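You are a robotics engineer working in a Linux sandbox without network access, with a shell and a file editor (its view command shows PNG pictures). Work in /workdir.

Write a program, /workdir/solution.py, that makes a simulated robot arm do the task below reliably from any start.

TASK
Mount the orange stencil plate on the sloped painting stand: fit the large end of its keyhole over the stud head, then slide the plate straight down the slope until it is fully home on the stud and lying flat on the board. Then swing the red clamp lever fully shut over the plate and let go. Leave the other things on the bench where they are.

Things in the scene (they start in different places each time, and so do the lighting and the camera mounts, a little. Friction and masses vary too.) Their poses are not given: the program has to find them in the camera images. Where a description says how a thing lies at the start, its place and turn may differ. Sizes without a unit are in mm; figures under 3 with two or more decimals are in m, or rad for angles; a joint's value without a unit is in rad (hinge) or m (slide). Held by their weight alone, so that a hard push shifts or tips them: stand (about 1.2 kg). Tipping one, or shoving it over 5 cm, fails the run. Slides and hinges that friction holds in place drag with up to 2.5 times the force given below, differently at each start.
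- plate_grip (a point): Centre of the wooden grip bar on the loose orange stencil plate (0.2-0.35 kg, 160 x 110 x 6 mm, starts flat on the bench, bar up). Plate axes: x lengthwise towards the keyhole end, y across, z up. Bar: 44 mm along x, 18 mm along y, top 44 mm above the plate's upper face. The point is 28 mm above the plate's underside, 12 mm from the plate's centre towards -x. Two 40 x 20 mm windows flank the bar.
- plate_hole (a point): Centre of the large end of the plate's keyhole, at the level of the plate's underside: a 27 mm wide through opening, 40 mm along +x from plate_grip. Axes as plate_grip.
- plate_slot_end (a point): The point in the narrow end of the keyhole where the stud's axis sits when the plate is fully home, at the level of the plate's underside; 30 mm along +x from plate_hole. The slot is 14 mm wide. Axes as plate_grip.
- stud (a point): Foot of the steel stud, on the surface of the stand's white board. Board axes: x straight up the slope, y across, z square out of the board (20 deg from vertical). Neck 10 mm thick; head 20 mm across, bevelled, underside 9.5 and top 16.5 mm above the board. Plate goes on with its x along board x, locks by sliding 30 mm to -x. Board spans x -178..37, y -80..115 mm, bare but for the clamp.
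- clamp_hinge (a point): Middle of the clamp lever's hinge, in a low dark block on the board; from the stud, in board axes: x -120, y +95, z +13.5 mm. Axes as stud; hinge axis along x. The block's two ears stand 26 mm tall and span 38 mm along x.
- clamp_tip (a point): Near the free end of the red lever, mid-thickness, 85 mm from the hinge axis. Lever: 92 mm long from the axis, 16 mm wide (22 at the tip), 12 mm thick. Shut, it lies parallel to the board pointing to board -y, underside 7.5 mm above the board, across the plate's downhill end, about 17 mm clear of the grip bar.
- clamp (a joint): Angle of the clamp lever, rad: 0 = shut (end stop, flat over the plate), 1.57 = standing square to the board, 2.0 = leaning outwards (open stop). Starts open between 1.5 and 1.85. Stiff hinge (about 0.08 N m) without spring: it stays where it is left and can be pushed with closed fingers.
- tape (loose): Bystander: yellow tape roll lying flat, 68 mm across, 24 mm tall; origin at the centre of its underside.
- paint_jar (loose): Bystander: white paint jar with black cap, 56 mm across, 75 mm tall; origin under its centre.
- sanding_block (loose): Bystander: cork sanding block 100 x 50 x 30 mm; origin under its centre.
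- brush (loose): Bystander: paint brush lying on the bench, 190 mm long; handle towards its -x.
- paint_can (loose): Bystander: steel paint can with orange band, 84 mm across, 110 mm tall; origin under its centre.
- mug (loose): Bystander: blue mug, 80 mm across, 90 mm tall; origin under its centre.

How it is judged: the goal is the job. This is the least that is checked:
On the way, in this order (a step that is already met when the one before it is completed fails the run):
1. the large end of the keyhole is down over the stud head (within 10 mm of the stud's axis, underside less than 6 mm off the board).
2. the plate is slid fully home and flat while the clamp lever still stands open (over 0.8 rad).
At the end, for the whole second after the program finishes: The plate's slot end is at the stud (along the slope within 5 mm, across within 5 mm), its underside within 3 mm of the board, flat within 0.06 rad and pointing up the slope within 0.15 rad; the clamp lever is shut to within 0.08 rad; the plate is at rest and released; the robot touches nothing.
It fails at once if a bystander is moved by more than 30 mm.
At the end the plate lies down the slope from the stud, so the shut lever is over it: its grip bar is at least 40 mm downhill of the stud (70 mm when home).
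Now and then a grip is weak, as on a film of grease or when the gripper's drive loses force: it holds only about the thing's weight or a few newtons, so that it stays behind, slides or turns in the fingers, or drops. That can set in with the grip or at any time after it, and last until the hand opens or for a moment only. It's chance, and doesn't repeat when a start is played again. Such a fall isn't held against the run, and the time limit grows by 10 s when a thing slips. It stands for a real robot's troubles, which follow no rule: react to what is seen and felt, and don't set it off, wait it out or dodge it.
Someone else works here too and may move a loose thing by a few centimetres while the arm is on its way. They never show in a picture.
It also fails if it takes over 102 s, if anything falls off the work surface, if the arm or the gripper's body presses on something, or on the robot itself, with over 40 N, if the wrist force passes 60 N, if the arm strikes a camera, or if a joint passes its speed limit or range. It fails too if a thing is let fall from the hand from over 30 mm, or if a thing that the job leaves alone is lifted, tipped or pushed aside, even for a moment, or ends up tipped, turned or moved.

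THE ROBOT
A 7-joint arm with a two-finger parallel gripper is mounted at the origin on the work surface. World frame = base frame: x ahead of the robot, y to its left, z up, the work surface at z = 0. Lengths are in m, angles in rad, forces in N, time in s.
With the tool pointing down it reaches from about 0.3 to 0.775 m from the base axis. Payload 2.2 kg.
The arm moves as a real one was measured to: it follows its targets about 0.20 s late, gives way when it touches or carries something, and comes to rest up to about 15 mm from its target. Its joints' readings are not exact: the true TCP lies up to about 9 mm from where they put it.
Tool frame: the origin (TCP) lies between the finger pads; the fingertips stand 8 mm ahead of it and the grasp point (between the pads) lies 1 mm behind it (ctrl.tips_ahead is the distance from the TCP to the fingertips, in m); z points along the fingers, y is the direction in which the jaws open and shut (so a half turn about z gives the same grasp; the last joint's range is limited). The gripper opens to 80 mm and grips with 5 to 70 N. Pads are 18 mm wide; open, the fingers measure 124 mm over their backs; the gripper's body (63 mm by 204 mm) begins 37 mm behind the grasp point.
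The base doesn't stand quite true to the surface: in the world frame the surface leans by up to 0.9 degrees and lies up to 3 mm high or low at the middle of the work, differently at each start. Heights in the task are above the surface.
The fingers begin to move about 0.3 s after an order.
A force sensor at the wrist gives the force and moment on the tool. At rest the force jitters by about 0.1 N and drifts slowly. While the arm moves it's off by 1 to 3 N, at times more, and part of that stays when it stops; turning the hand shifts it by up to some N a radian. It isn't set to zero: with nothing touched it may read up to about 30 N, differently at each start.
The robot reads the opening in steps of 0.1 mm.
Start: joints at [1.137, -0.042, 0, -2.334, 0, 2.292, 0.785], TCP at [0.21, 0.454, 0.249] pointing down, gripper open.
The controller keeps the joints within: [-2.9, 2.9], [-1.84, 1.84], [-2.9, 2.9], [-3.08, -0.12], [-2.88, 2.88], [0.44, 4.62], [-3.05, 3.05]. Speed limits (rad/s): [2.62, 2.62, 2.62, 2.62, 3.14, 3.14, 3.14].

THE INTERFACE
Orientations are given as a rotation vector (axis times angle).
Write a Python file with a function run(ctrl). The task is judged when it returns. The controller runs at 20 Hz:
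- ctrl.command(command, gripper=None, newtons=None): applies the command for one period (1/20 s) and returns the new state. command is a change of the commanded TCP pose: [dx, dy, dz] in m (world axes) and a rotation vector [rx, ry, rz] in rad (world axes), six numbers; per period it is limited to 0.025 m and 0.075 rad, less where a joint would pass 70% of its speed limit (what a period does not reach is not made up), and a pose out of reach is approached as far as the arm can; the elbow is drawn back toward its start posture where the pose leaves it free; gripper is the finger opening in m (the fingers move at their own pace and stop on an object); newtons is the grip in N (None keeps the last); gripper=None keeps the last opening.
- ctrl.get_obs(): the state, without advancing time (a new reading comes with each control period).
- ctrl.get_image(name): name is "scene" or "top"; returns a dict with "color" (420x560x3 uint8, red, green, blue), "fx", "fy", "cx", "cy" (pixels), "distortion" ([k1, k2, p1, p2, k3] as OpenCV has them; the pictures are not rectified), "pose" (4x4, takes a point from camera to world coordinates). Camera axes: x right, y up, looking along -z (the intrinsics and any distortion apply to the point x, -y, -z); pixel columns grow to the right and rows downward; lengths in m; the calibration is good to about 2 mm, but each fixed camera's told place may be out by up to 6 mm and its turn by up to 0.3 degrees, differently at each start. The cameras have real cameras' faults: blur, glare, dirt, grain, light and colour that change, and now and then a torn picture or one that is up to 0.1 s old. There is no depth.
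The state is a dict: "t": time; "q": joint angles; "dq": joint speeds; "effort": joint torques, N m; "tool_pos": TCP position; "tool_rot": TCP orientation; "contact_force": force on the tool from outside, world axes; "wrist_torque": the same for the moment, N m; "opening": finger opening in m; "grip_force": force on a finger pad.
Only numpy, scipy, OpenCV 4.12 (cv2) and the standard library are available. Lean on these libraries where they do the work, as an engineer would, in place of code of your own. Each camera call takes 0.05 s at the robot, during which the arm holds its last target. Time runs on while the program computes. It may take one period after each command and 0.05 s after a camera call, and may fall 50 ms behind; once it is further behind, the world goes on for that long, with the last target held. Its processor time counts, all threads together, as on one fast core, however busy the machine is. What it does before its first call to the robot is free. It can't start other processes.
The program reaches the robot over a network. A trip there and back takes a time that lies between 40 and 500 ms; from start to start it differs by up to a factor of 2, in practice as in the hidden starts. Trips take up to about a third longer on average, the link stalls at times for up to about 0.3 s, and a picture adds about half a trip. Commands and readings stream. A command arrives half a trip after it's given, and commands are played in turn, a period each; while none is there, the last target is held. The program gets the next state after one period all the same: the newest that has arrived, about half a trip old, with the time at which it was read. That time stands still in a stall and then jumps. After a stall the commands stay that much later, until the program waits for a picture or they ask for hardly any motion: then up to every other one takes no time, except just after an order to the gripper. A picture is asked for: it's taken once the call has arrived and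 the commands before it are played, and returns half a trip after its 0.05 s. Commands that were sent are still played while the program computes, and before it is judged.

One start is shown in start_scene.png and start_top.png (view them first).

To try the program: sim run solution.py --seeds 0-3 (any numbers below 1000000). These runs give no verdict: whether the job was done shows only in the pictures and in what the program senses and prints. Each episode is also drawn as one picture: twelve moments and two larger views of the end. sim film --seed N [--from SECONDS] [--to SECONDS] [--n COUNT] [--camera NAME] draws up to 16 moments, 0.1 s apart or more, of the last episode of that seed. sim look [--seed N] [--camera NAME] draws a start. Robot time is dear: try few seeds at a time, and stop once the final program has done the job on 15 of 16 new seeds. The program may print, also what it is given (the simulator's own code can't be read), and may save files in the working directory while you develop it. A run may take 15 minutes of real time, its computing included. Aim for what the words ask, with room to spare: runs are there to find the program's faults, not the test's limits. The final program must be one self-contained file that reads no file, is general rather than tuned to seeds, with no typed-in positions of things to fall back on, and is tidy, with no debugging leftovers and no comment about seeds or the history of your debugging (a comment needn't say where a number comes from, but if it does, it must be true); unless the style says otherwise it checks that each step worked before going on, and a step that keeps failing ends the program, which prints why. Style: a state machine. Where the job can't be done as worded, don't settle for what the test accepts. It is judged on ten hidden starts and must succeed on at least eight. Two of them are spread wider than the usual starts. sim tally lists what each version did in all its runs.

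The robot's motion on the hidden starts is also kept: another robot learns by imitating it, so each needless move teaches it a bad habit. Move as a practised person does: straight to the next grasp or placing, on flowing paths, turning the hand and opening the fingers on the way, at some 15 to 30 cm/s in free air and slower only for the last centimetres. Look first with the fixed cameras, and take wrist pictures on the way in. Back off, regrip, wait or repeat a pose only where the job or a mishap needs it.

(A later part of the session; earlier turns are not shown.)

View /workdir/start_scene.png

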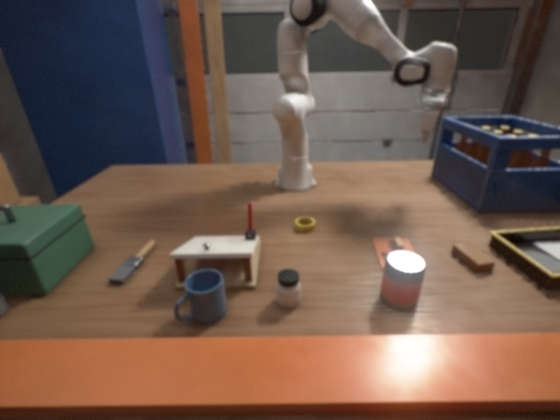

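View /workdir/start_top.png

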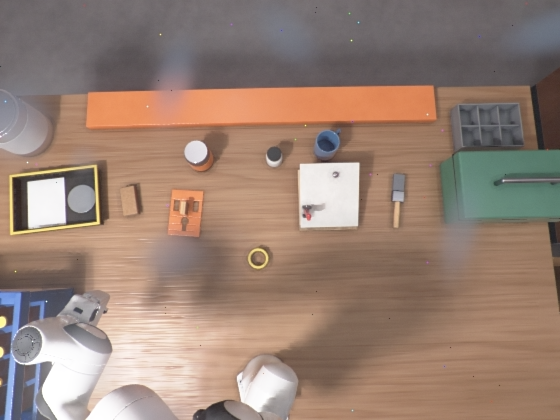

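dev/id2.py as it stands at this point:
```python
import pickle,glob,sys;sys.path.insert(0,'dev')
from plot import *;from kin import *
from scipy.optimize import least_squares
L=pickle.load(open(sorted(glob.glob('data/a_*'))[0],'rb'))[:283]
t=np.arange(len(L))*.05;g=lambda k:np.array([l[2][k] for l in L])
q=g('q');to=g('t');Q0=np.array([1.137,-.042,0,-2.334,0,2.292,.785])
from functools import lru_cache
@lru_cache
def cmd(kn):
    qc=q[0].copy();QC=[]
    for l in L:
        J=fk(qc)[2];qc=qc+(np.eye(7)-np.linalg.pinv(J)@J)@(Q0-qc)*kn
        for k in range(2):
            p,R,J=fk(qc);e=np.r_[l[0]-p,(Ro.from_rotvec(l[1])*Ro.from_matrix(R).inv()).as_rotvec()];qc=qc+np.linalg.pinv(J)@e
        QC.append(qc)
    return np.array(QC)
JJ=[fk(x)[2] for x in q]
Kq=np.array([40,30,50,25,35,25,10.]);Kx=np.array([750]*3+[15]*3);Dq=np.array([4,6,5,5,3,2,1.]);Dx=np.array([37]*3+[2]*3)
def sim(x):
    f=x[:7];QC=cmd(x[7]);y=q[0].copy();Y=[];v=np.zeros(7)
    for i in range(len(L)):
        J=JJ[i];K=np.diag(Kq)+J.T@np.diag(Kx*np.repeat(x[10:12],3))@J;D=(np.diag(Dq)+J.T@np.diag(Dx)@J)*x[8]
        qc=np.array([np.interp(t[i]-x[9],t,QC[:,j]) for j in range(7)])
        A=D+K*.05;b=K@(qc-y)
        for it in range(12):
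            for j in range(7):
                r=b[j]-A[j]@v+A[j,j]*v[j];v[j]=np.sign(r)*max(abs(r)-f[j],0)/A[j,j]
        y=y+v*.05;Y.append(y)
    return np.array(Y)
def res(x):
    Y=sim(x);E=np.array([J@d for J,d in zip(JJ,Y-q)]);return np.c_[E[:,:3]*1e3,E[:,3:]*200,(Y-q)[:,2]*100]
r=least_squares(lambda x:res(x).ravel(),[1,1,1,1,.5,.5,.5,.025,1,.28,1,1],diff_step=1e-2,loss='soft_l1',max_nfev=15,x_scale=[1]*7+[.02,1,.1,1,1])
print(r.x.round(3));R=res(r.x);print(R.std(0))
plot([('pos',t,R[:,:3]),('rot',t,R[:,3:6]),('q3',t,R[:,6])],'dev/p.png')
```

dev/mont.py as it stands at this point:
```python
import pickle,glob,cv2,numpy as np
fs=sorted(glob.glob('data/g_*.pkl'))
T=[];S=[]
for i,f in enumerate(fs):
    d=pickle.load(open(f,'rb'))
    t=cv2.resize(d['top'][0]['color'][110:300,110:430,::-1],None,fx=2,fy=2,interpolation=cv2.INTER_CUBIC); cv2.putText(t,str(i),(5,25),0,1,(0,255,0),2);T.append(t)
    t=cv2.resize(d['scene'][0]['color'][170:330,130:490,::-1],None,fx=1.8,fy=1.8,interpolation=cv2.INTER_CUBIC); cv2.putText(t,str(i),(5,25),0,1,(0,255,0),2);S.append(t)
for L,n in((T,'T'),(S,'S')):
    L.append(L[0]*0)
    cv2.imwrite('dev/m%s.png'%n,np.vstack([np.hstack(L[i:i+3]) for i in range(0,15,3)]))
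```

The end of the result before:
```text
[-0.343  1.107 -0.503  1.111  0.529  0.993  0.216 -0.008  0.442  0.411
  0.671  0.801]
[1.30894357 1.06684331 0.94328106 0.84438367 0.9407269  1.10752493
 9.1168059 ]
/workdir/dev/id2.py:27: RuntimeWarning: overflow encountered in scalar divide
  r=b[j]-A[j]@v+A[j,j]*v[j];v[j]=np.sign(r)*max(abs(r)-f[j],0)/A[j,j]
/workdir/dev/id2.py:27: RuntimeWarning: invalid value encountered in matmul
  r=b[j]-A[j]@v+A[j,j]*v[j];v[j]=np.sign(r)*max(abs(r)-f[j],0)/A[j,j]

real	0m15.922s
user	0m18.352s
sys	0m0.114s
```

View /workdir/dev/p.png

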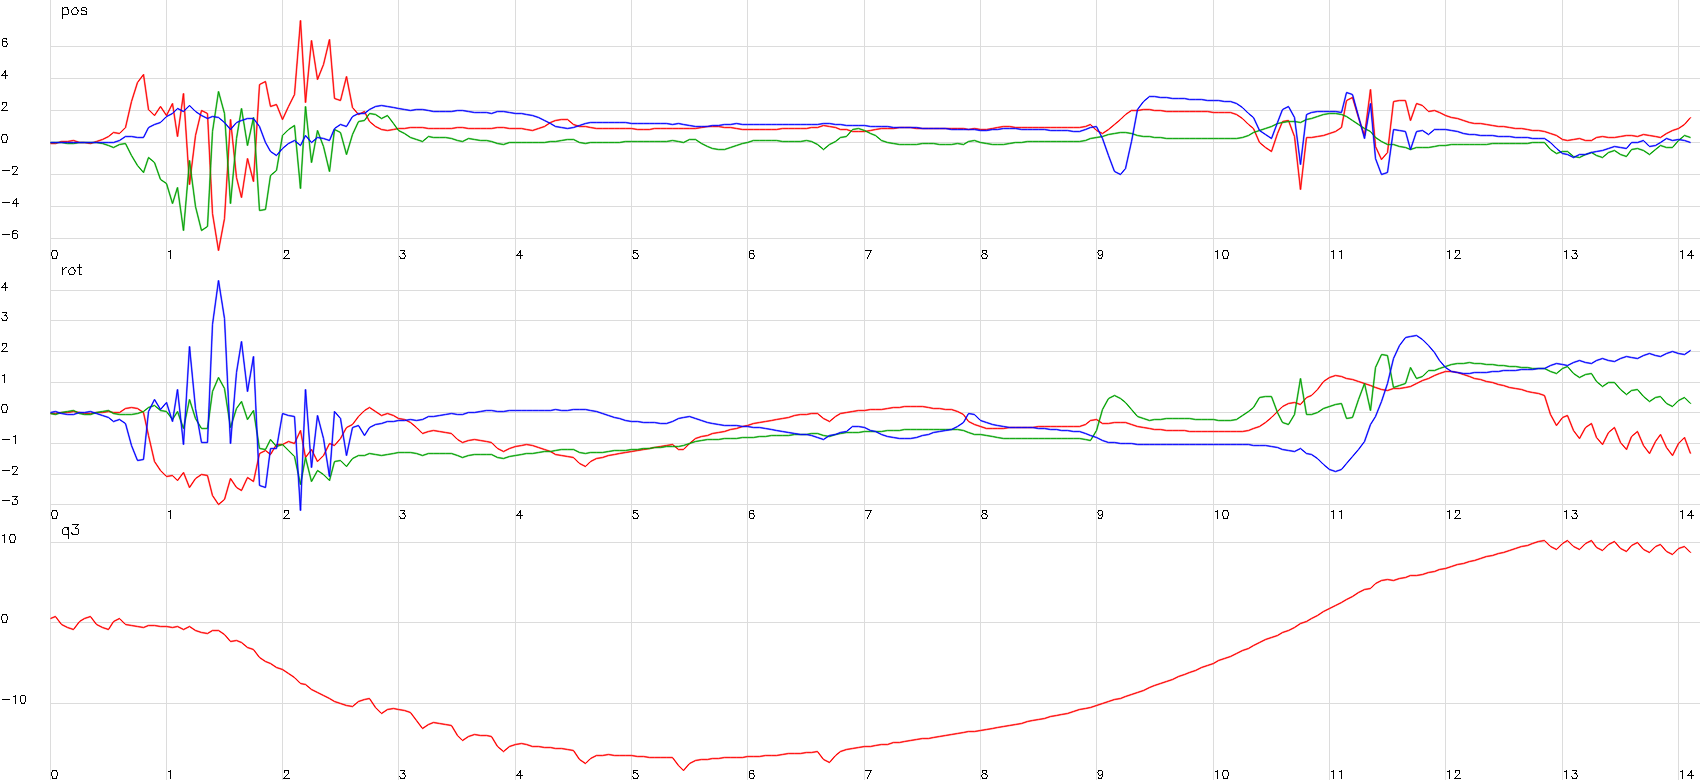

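```bash
cd /workdir; python - <<'E'
s=open('dev/id2.py').read()
s=s.replace("np.interp(t[i]-x[9]","np.interp(to[i]-x[9]").replace("[1,1,1,1,.5,.5,.5,.025,1,.28,1,1],","[.5,1.1,.5,1.1,.5,.8,.3,.02,.8,.25,.7,.8],bounds=(0,5),").replace("max_nfev=15","max_nfev=30").replace("[:,2]*100","[:,2]*20")
open('dev/id2.py','w').write(s)
E
time python dev/id2.py
```

```text
[0.    1.038 0.428 0.765 0.34  0.727 0.12  0.    0.019 0.383 0.335 0.179]
[1.79565365 1.12708761 0.95740014 1.38784847 0.99587636 1.00617778
 2.1020226 ]

real	0m25.931s
user	0m29.863s
sys	0m0.107s
```

```bash
cd /workdir; cat > dev/vis.py <<'E'
import cv2
import numpy as np
from scipy.spatial.transform import Rotation

cv2.setNumThreads(1)

# ---------------------------------------------------------------- geometry

X, Y, Z = np.eye(3)
SLOPE = np.radians(20)
STUD_HEIGHT = 0.095


def turn(rotvec):
    return Rotation.from_rotvec(rotvec).as_matrix()


def rotvec(matrix):
    return Rotation.from_matrix(matrix).as_rotvec()


def pose(position=(0, 0, 0), rotation=np.eye(3)):
    result = np.eye(4)
    result[:3, :3], result[:3, 3] = rotation, position
    return result


def apply(frame, points):
    return np.asarray(points) @ frame[:3, :3].T + frame[:3, 3]


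def nudged(frame, twist):
    """The frame shifted and turned about its own origin, both in world axes."""
    return pose(frame[:3, 3] + twist[:3], turn(twist[3:]) @ frame[:3, :3])


def unit(vectors):
    return vectors / np.maximum(np.linalg.norm(vectors, axis=-1, keepdims=True), 1e-12)


inv = np.linalg.inv

# ---------------------------------------------------------------- shapes


def wall(a, b, low, high, step=0.006):
    """Samples along an upright wall from a to b with the material on its left: rows of x, y, nx, ny, low, high."""
    a, b = np.array(a, float), np.array(b, float)
    count = max(1, int(np.linalg.norm(b - a) / step) - 1)
    along = unit(b - a)
    points = a + np.outer(np.arange(1, count + 1) / (count + 1), b - a)
    return np.c_[points, np.tile([along[1], -along[0], low, high], (count, 1))]


def box(x0, x1, y0, y1, low, high, step=0.006):
    corners = [(x0, y0), (x1, y0), (x1, y1), (x0, y1)]
    return np.vstack([wall(corners[i - 1], corners[i], low, high, step) for i in range(4)])


def disc(x, y, radius, low, high, angles=np.radians(np.arange(0, 360, 12))):
    out = np.c_[np.cos(angles), np.sin(angles)]
    return np.c_[[x, y] + radius * out, out, np.tile([low, high], (len(out), 1))]


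def hollow(samples):
    return samples * [1, 1, -1, -1, 1, 1]


class Shape:
    """A thing's outline, the colour cue that sets it off, and the balls by which it hides what is behind it."""

    def __init__(self, cue, outline, balls, level):
        self.cue, self.outline, self.level = cue, np.vstack(outline), level
        self.balls = np.array(balls, float).reshape(-1, 4)

    def silhouette(self, frame, eye):
        """World points on the outline as seen from the eye, and their outward normals."""
        local_eye = apply(inv(frame), eye)
        xy, out, low, high = self.outline[:, :2], self.outline[:, 2:4], self.outline[:, 4], self.outline[:, 5]
        facing = np.sum((local_eye[:2] - xy) * out, axis=1) > 0
        return apply(frame, np.c_[xy, np.where(facing, low, high)]), out @ frame[:3, :2].T

    def solid(self, frame):
        return np.c_[apply(frame, self.balls[:, :3]), self.balls[:, 3]]


def column(radius, height):
    return [(0, 0, z, radius * 1.1) for z in np.linspace(0.02, height - 0.015, 4)]


PLATE = Shape("orange", [
    box(-0.068, 0.092, -0.055, 0.055, 0, 0.006),
    hollow(box(-0.032, 0.008, 0.024, 0.044, 0, 0.006)),
    hollow(box(-0.032, 0.008, -0.044, -0.024, 0, 0.006)),
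    hollow(disc(0.040, 0, 0.0135, 0, 0.006, np.radians(np.arange(60, 301, 30)))),
    hollow(box(0.052, 0.075, -0.007, 0.007, 0, 0.006)[2:]),
], [(x, 0, z, 0.013) for x in (-0.014, 0, 0.014) for z in (0.018, 0.030, 0.042)], 0.003)
BOARD = Shape("white", [
    box(-0.178, 0.037, -0.080, 0.115, -0.010, 0, 0.008),
    hollow(disc(0, 0, 0.010, 0.013, 0.013, np.radians(np.arange(0, 360, 30)))),
], [(-0.120, 0.095, 0.013, 0.026)] + [(-0.120, 0.095 + 0.12 * z, z, 0.012 + 0.15 * z) for z in (0.04, 0.06, 0.08, 0.1)], -0.024)
MUG = Shape("grey", [disc(0, 0, 0.040, 0, 0.090)], column(0.040, 0.090), 0.045)
CAN = Shape("grey", [disc(0, 0, 0.042, 0.078, 0.110)], column(0.042, 0.110), 0.095)
JAR = Shape("dark", [disc(0, 0, 0.026, 0.060, 0.075)], column(0.028, 0.075), 0.068)

# ---------------------------------------------------------------- vision

FLIP = np.diag([1.0, -1.0, -1.0, 1.0])


class View:
    """One picture with its camera model."""

    def __init__(self, shot, frame=None):
        self.told = np.array(shot["pose"]) @ FLIP
        self.frame = self.told if frame is None else frame
        self.matrix = np.array([[shot["fx"], 0, shot["cx"]], [0, shot["fy"], shot["cy"]], [0, 0, 1]])
        self.distortion = np.array(shot["distortion"], float)
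        self.colour = shot["color"]
        red, green, blue = cv2.split(cv2.GaussianBlur(self.colour.astype(np.float32), (0, 0), 0.6))
        warmth = (red - blue) / (red + blue + 20)
        light = np.log(blue + 20)
        self.cues = {"orange": warmth, "grey": -warmth, "white": blue / np.median(blue) * 0.4, "dark": -0.4 * np.log(red + 20)}

    @property
    def eye(self):
        return self.frame[:3, 3]

    def project(self, points):
        """Pixels of world points, and their derivatives by the points."""
        back = inv(self.frame)
        pixels, jacobian = cv2.projectPoints(points, rotvec(back[:3, :3]), back[:3, 3], self.matrix, self.distortion)
        return pixels[:, 0], jacobian[:, 3:6].reshape(-1, 2, 3) @ back[:3, :3]

    def sample(self, cue, pixels):
        return cv2.remap(self.cues[cue], pixels.astype(np.float32), None, cv2.INTER_CUBIC, borderMode=cv2.BORDER_REPLICATE)

    def rectified(self, cue, plane, corner, size, cell):
        """The cue resampled on a grid in the plane; columns run along the plane's x, rows along its y."""
        grid = (inv(self.frame) @ plane)[:3, [0, 1, 3]] @ [[cell, 0, corner[0]], [0, cell, corner[1]], [0, 0, 1]]
        maps = cv2.initUndistortRectifyMap(self.matrix, self.distortion, inv(grid), np.eye(3), size, cv2.CV_32FC1)
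        return cv2.remap(self.cues[cue], *maps, cv2.INTER_LINEAR, borderMode=cv2.BORDER_REPLICATE)

    def sees(self, points, balls):
        """Which points are not hidden behind any of the balls."""
        rays = self.eye - points
        to_balls = balls[None, :, :3] - points[:, None]
        along = np.einsum("pbk,pk->pb", to_balls, unit(rays))
        off = np.sum(to_balls ** 2, axis=2) - along ** 2
        return ~np.any((along > 0) & (off < balls[:, 3] ** 2), axis=1)

    def edges(self, shape, frame, balls, reach):
        """Look across each visible outline point for the edge, up to `reach` pixels to either side."""
        points, normals = shape.silhouette(frame, self.eye)
        shown = self.sees(points, np.vstack([balls, shape.solid(frame)]))
        pixels, jacobian = self.project(points)
        along = unit(np.einsum("pij,pj->pi", jacobian, np.cross(frame[:3, 2], normals)))
        across = along[:, ::-1] * [1, -1]
        across *= np.sign(np.einsum("pi,pij,pj->p", across, jacobian, normals))[:, None]
        offsets = np.arange(-reach - 1, reach + 1.01, 0.5)
        line = pixels[:, None] + offsets[:, None] * across[:, None]
        profile = sum(self.sample(shape.cue, line + k * along[:, None]) for k in (-1, 0, 1)) / 3
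        drop = profile[:, :-2] - profile[:, 2:]
        offsets = offsets[1:-1]
        best = 1 + np.argmax((drop * np.exp(-0.5 * (offsets / reach) ** 2))[:, 1:-1], axis=1)
        before, peak, after = (drop[np.arange(len(best)), best + k] for k in (-1, 0, 1))
        offset = offsets[best] + 0.25 * np.clip((after - before) / np.maximum(2 * peak - before - after, 1e-6), -1, 1)
        slope = np.einsum("pi,pij->pj", across, jacobian)
        return points[shown], slope[shown], offset[shown], np.maximum(peak, 0)[shown]


def candidates(view, shape, plane, region, rotations, count):
    """Likely frames of a shape whose origin lies in a region (x0, x1, y0, y1) of the plane, best first."""
    cell = 0.004
    half = int(np.abs(shape.outline[:, :2]).max() * 1.25 / cell) + 6
    corner = np.array(region[::2]) - half * cell
    size = (int((region[1] - region[0]) / cell) + 2 * half + 1, int((region[3] - region[2]) / cell) + 2 * half + 1)
    level = plane @ pose(shape.level * Z)
    flat = cv2.GaussianBlur(view.rectified(shape.cue, level, corner, size, cell), (0, 0), 1.2)
    gradient = np.dstack([cv2.Sobel(flat, -1, 1, 0), cv2.Sobel(flat, -1, 0, 1)])
    strength = np.linalg.norm(gradient, axis=2, keepdims=True)
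    gradient /= strength + 2 * np.median(strength) + 1e-6
    gradient = cv2.GaussianBlur(gradient, (0, 0), 0.8)
    middle = np.array([np.mean(region[:2]), np.mean(region[2:]), 0])
    eye = apply(inv(level), view.eye)
    scores = []
    for rotation in rotations:
        points, normals = shape.silhouette(pose(middle - shape.level * Z, rotation), eye)
        points = eye + (points - eye) * (eye[2] / (eye[2] - points[:, 2:]))
        columns, rows = (np.rint((points - middle)[:, :2] / cell).astype(int) + half).T
        template = np.zeros((2 * half + 1, 2 * half + 1, 2), np.float32)
        np.add.at(template, (rows, columns), -normals[:, :2] / len(points))
        scores.append(cv2.matchTemplate(gradient, template, cv2.TM_CCORR))
    best, which = np.max(scores, axis=0), np.argmax(scores, axis=0)
    found = []
    for _ in range(count):
        _, score, _, (col, row) = cv2.minMaxLoc(best)
        found.append(plane @ pose([region[0] + col * cell, region[2] + row * cell, 0], rotations[which[row, col]]))
        cv2.circle(best, (col, row), 8, -1, -1)
    return found


class Body:
    """A shape at a frame; `give` holds the twists (columns, one standard deviation each) that a fit may apply."""

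    def __init__(self, shape, frame, give=None):
        self.shape, self.frame = shape, frame
        self.give = np.diag([0.03, 0.03, 1e-5, 1e-5, 1e-5, 0.3]) if give is None else give
        self.support = []

    def solid(self):
        return self.shape.solid(self.frame)


def fit(bodies, views, balls, reaches=(5, 3, 2, 1.5, 1.5), camera_give=None):
    """Move the bodies (and the cameras, if they have give) until the outlines lie on the pictures' edges."""
    movers = bodies + (views if camera_give is not None else [])
    gives = [body.give for body in bodies] + [camera_give] * (len(movers) - len(bodies))
    spans = np.cumsum([0] + [give.shape[1] for give in gives])
    starts = [mover.frame for mover in movers]
    state = np.zeros(spans[-1] + len(bodies) * len(views))
    for reach in reaches:
        rows, misses, weights = [], [], []
        for b, body in enumerate(bodies):
            body.support = []
            for v, view in enumerate(views):
                points, slope, offset, strength = view.edges(body.shape, body.frame, balls, reach)
                row = np.zeros((len(points), len(state)))
                for m, sign in [(b, 1)] + [(len(bodies) + v, -1)] * (camera_give is not None):
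                    lever = np.cross(points - movers[m].frame[:3, 3], slope)
                    row[:, spans[m]:spans[m + 1]] = sign * np.c_[slope, lever] @ gives[m]
                # Blur makes an outline look a little swollen or shrunk: one unknown per body and picture.
                swell = spans[-1] + b * len(views) + v
                row[:, swell] = 0.2
                miss = offset - 0.2 * state[swell]
                weight = np.clip(strength / (np.percentile(np.r_[strength, 0], 65) + 1e-3), 0, 1) ** 2
                body.support.append((np.sum(weight * (np.abs(miss) < 0.7)), len(points)))
                rows.append(row), misses.append(miss), weights.append(weight)
        rows, misses, weights = np.vstack(rows), np.concatenate(misses), np.concatenate(weights)
        step = np.zeros(len(state))
        for _ in range(5):
            robust = weights / (1 + ((misses - rows @ step) / (0.25 * reach)) ** 2) / 0.7 ** 2
            step = np.linalg.solve(rows.T * robust @ rows + np.eye(len(state)), rows.T @ (robust * misses) - state)
        state += step
        for m, mover in enumerate(movers):
            mover.frame = nudged(starts[m], gives[m] @ state[spans[m]:spans[m + 1]])


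def quality(body):
    good, shown = np.sum(body.support, axis=0)
    return good / (shown + 10)


def find(shape, view, plane, region, rotations, balls, count=3, avoid=()):
    found = []
    for frame in candidates(view, shape, plane, region, rotations, count):
        if all(np.linalg.norm((frame - other.frame)[:2, 3]) > 0.06 for other in avoid):
            found.append(Body(shape, frame))
            fit(found[-1:], [view], balls)
    return found
E
cat > dev/t1.py <<'E'
import pickle,glob,sys,time;sys.path.insert(0,'dev')
from vis import *
def draw(view,bodies,balls,box,s=3):
    im=cv2.resize(view.colour[box[1]:box[3],box[0]:box[2],::-1],None,fx=s,fy=s,interpolation=cv2.INTER_CUBIC)
    for b in bodies:
        P,_=b.shape.silhouette(b.frame,view.eye);ok=view.sees(P,np.vstack([balls,b.solid()]))
        for u,k in zip(view.project(P)[0],ok):
            cv2.circle(im,tuple((((u-box[:2]+.5)*s-.5)*16).astype(int)),14,(0,255,0) if k else (255,0,0),-1,cv2.LINE_AA,4)
    return im
if __name__=='__main__':
  T=[];none=np.zeros((0,4));R=[]
  for i,f in enumerate(sorted(glob.glob('data/g_*.pkl'))):
    d=pickle.load(open(f,'rb'));t0=time.time();top=View(d['top'][0]);B=[]
    for sh,pl,rots in ((BOARD,pose(STUD_HEIGHT*Z),[turn(a*Z)@turn(-SLOPE*Y) for a in np.radians(np.arange(-42,43,6))]),(PLATE,pose(),[turn(a*Z) for a in np.radians(np.arange(0,360,7.5))]),(MUG,pose(),[np.eye(3)]),(CAN,pose(),[np.eye(3)]),(JAR,pose(),[np.eye(3)])):
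        c=find(sh,top,pl,(.3,.86,-.45,.45),rots,none,avoid=B[2:]);print(np.round([quality(b) for b in c],2),end=' ');B.append(max(c,key=quality))
    print(i,'%.2f'%(time.time()-t0));T.append(draw(top,B,none,(120,110,420,300),2));R.append([b.frame for b in B])
  pickle.dump(R,open('dev/R.pkl','wb'))
  T.append(T[0]*0);cv2.imwrite('dev/p.png',np.vstack([np.hstack(T[i:i+3]) for i in range(0,15,3)]))
E
OMP_NUM_THREADS=1 python dev/t1.py
```

View /workdir/dev/p.png

```text
[0.56 0.32 0.56] [0.54 0.4  0.2 ] [0.19 0.48 0.12] [0.45] [0.39 0.3 ] 0 0.45
[0.6  0.35 0.6 ] [0.66 0.53 0.24] [0.26 0.52 0.12] [0.39 0.27] [0.35 0.26] 1 0.42
[0.63 0.27 0.33] [0.63 0.39 0.35] [0.43 0.37 0.24] [0.37 0.06] [0.57 0.29] 2 0.40
[0.72 0.37 0.34] [0.38 0.44 0.27] [0.26 0.49 0.27] [0.34] [0.39 0.26] 3 0.41
[0.69 0.25 0.3 ] [0.67 0.52 0.2 ] [0.48 0.43 0.3 ] [0.48] [0.34 0.17] 4 0.39
[0.46 0.27 0.34] [0.69 0.52 0.4 ] [0.52 0.27 0.25] [0.44] [0.4  0.23] 5 0.39
[0.66 0.33 0.36] [0.69 0.43 0.23] [0.26 0.46 0.22] [0.4] [0.44 0.24] 6 0.39
[0.67 0.32 0.68] [0.68 0.51 0.2 ] [0.29 0.24 0.2 ] [0.33 0.23] [0.67 0.28] 7 0.40
[0.6  0.6  0.31] [0.71 0.45 0.25] [0.42 0.44 0.23] [0.47] [0.35 0.29] 8 0.40
[0.47 0.37 0.27] [0.25 0.32 0.33] [0.48 0.36 0.22] [0.35 0.25] [0.34 0.2 ] 9 0.40
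[0.7  0.7  0.29] [0.72 0.56 0.4 ] [0.44 0.52 0.28] [0.48] [0.35 0.15] 10 0.45
[0.61 0.41 0.36] [0.28 0.31 0.28] [0.37 0.37 0.27] [0.4] [0.37 0.23] 11 0.44
[0.67 0.33 0.67] [0.7  0.56 0.39] [0.22 0.28 0.19] [0.42 0.24] [0.43 0.25] 12 0.43
[0.66 0.38 0.66] [0.68 0.45 0.33] [0.49 0.49 0.18] [0.46 0.24] [0.48 0.28] 13 0.40
```

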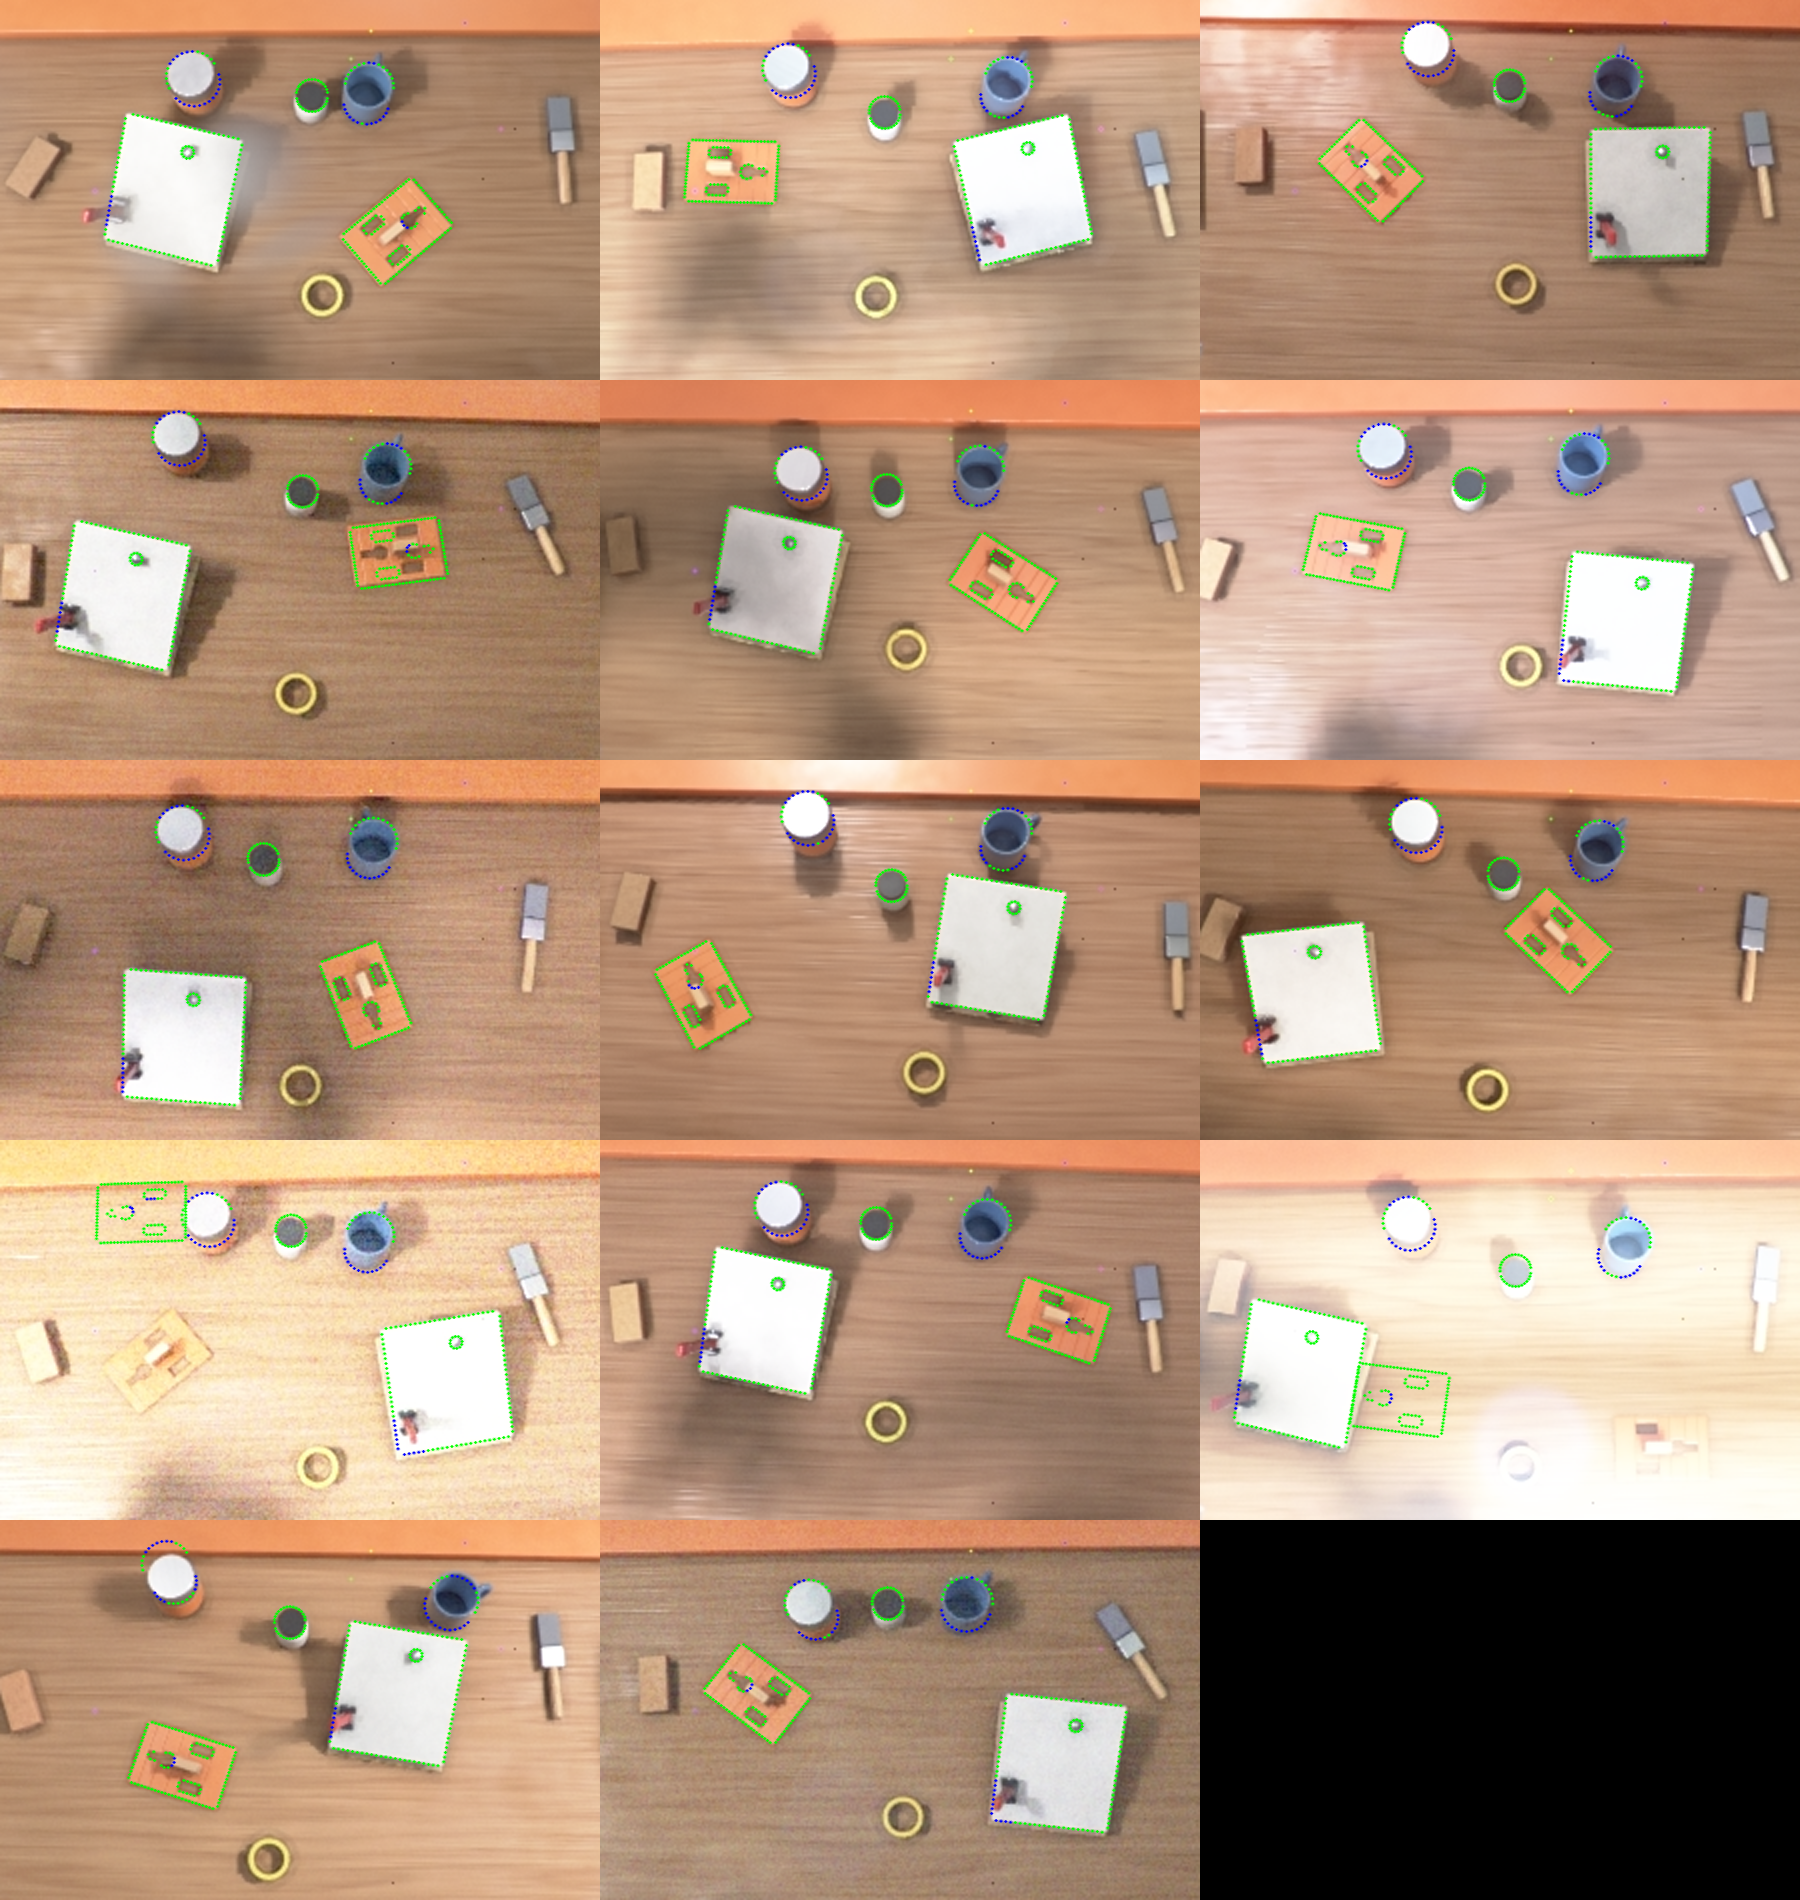

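```bash
cd /workdir; cat > dev/t2.py <<'E'
import pickle,glob,cv2,numpy as np
fs=sorted(glob.glob('data/g_*.pkl'));rows=[]
for i,n in ((3,'top'),(9,'top'),(11,'top'),(2,'top'),(5,'top'),(1,'scene'),(9,'scene'),(7,'scene')):
    c=pickle.load(open(fs[i],'rb'))[n][0]['color'];c=c[120:290,140:410] if n=='top' else c[170:330,180:450]
    r,g,b=cv2.split(cv2.GaussianBlur(c.astype(np.float32),(0,0),.7));row=[c[...,::-1]]
    for f in ((r-b)/(r+b+20),(r-g)/(r+g+20),r-g,2*r-g-b,-b):
        lo,hi=np.percentile(f,[1,99.5]);row.append(cv2.cvtColor(np.clip((f-lo)/(hi-lo)*255,0,255).astype(np.uint8),8))
    rows.append(np.hstack(row))
cv2.imwrite('dev/p.png',cv2.resize(np.vstack(rows),None,fx=1.2,fy=1.2))
E
python dev/t2.py
```

View /workdir/dev/p.png

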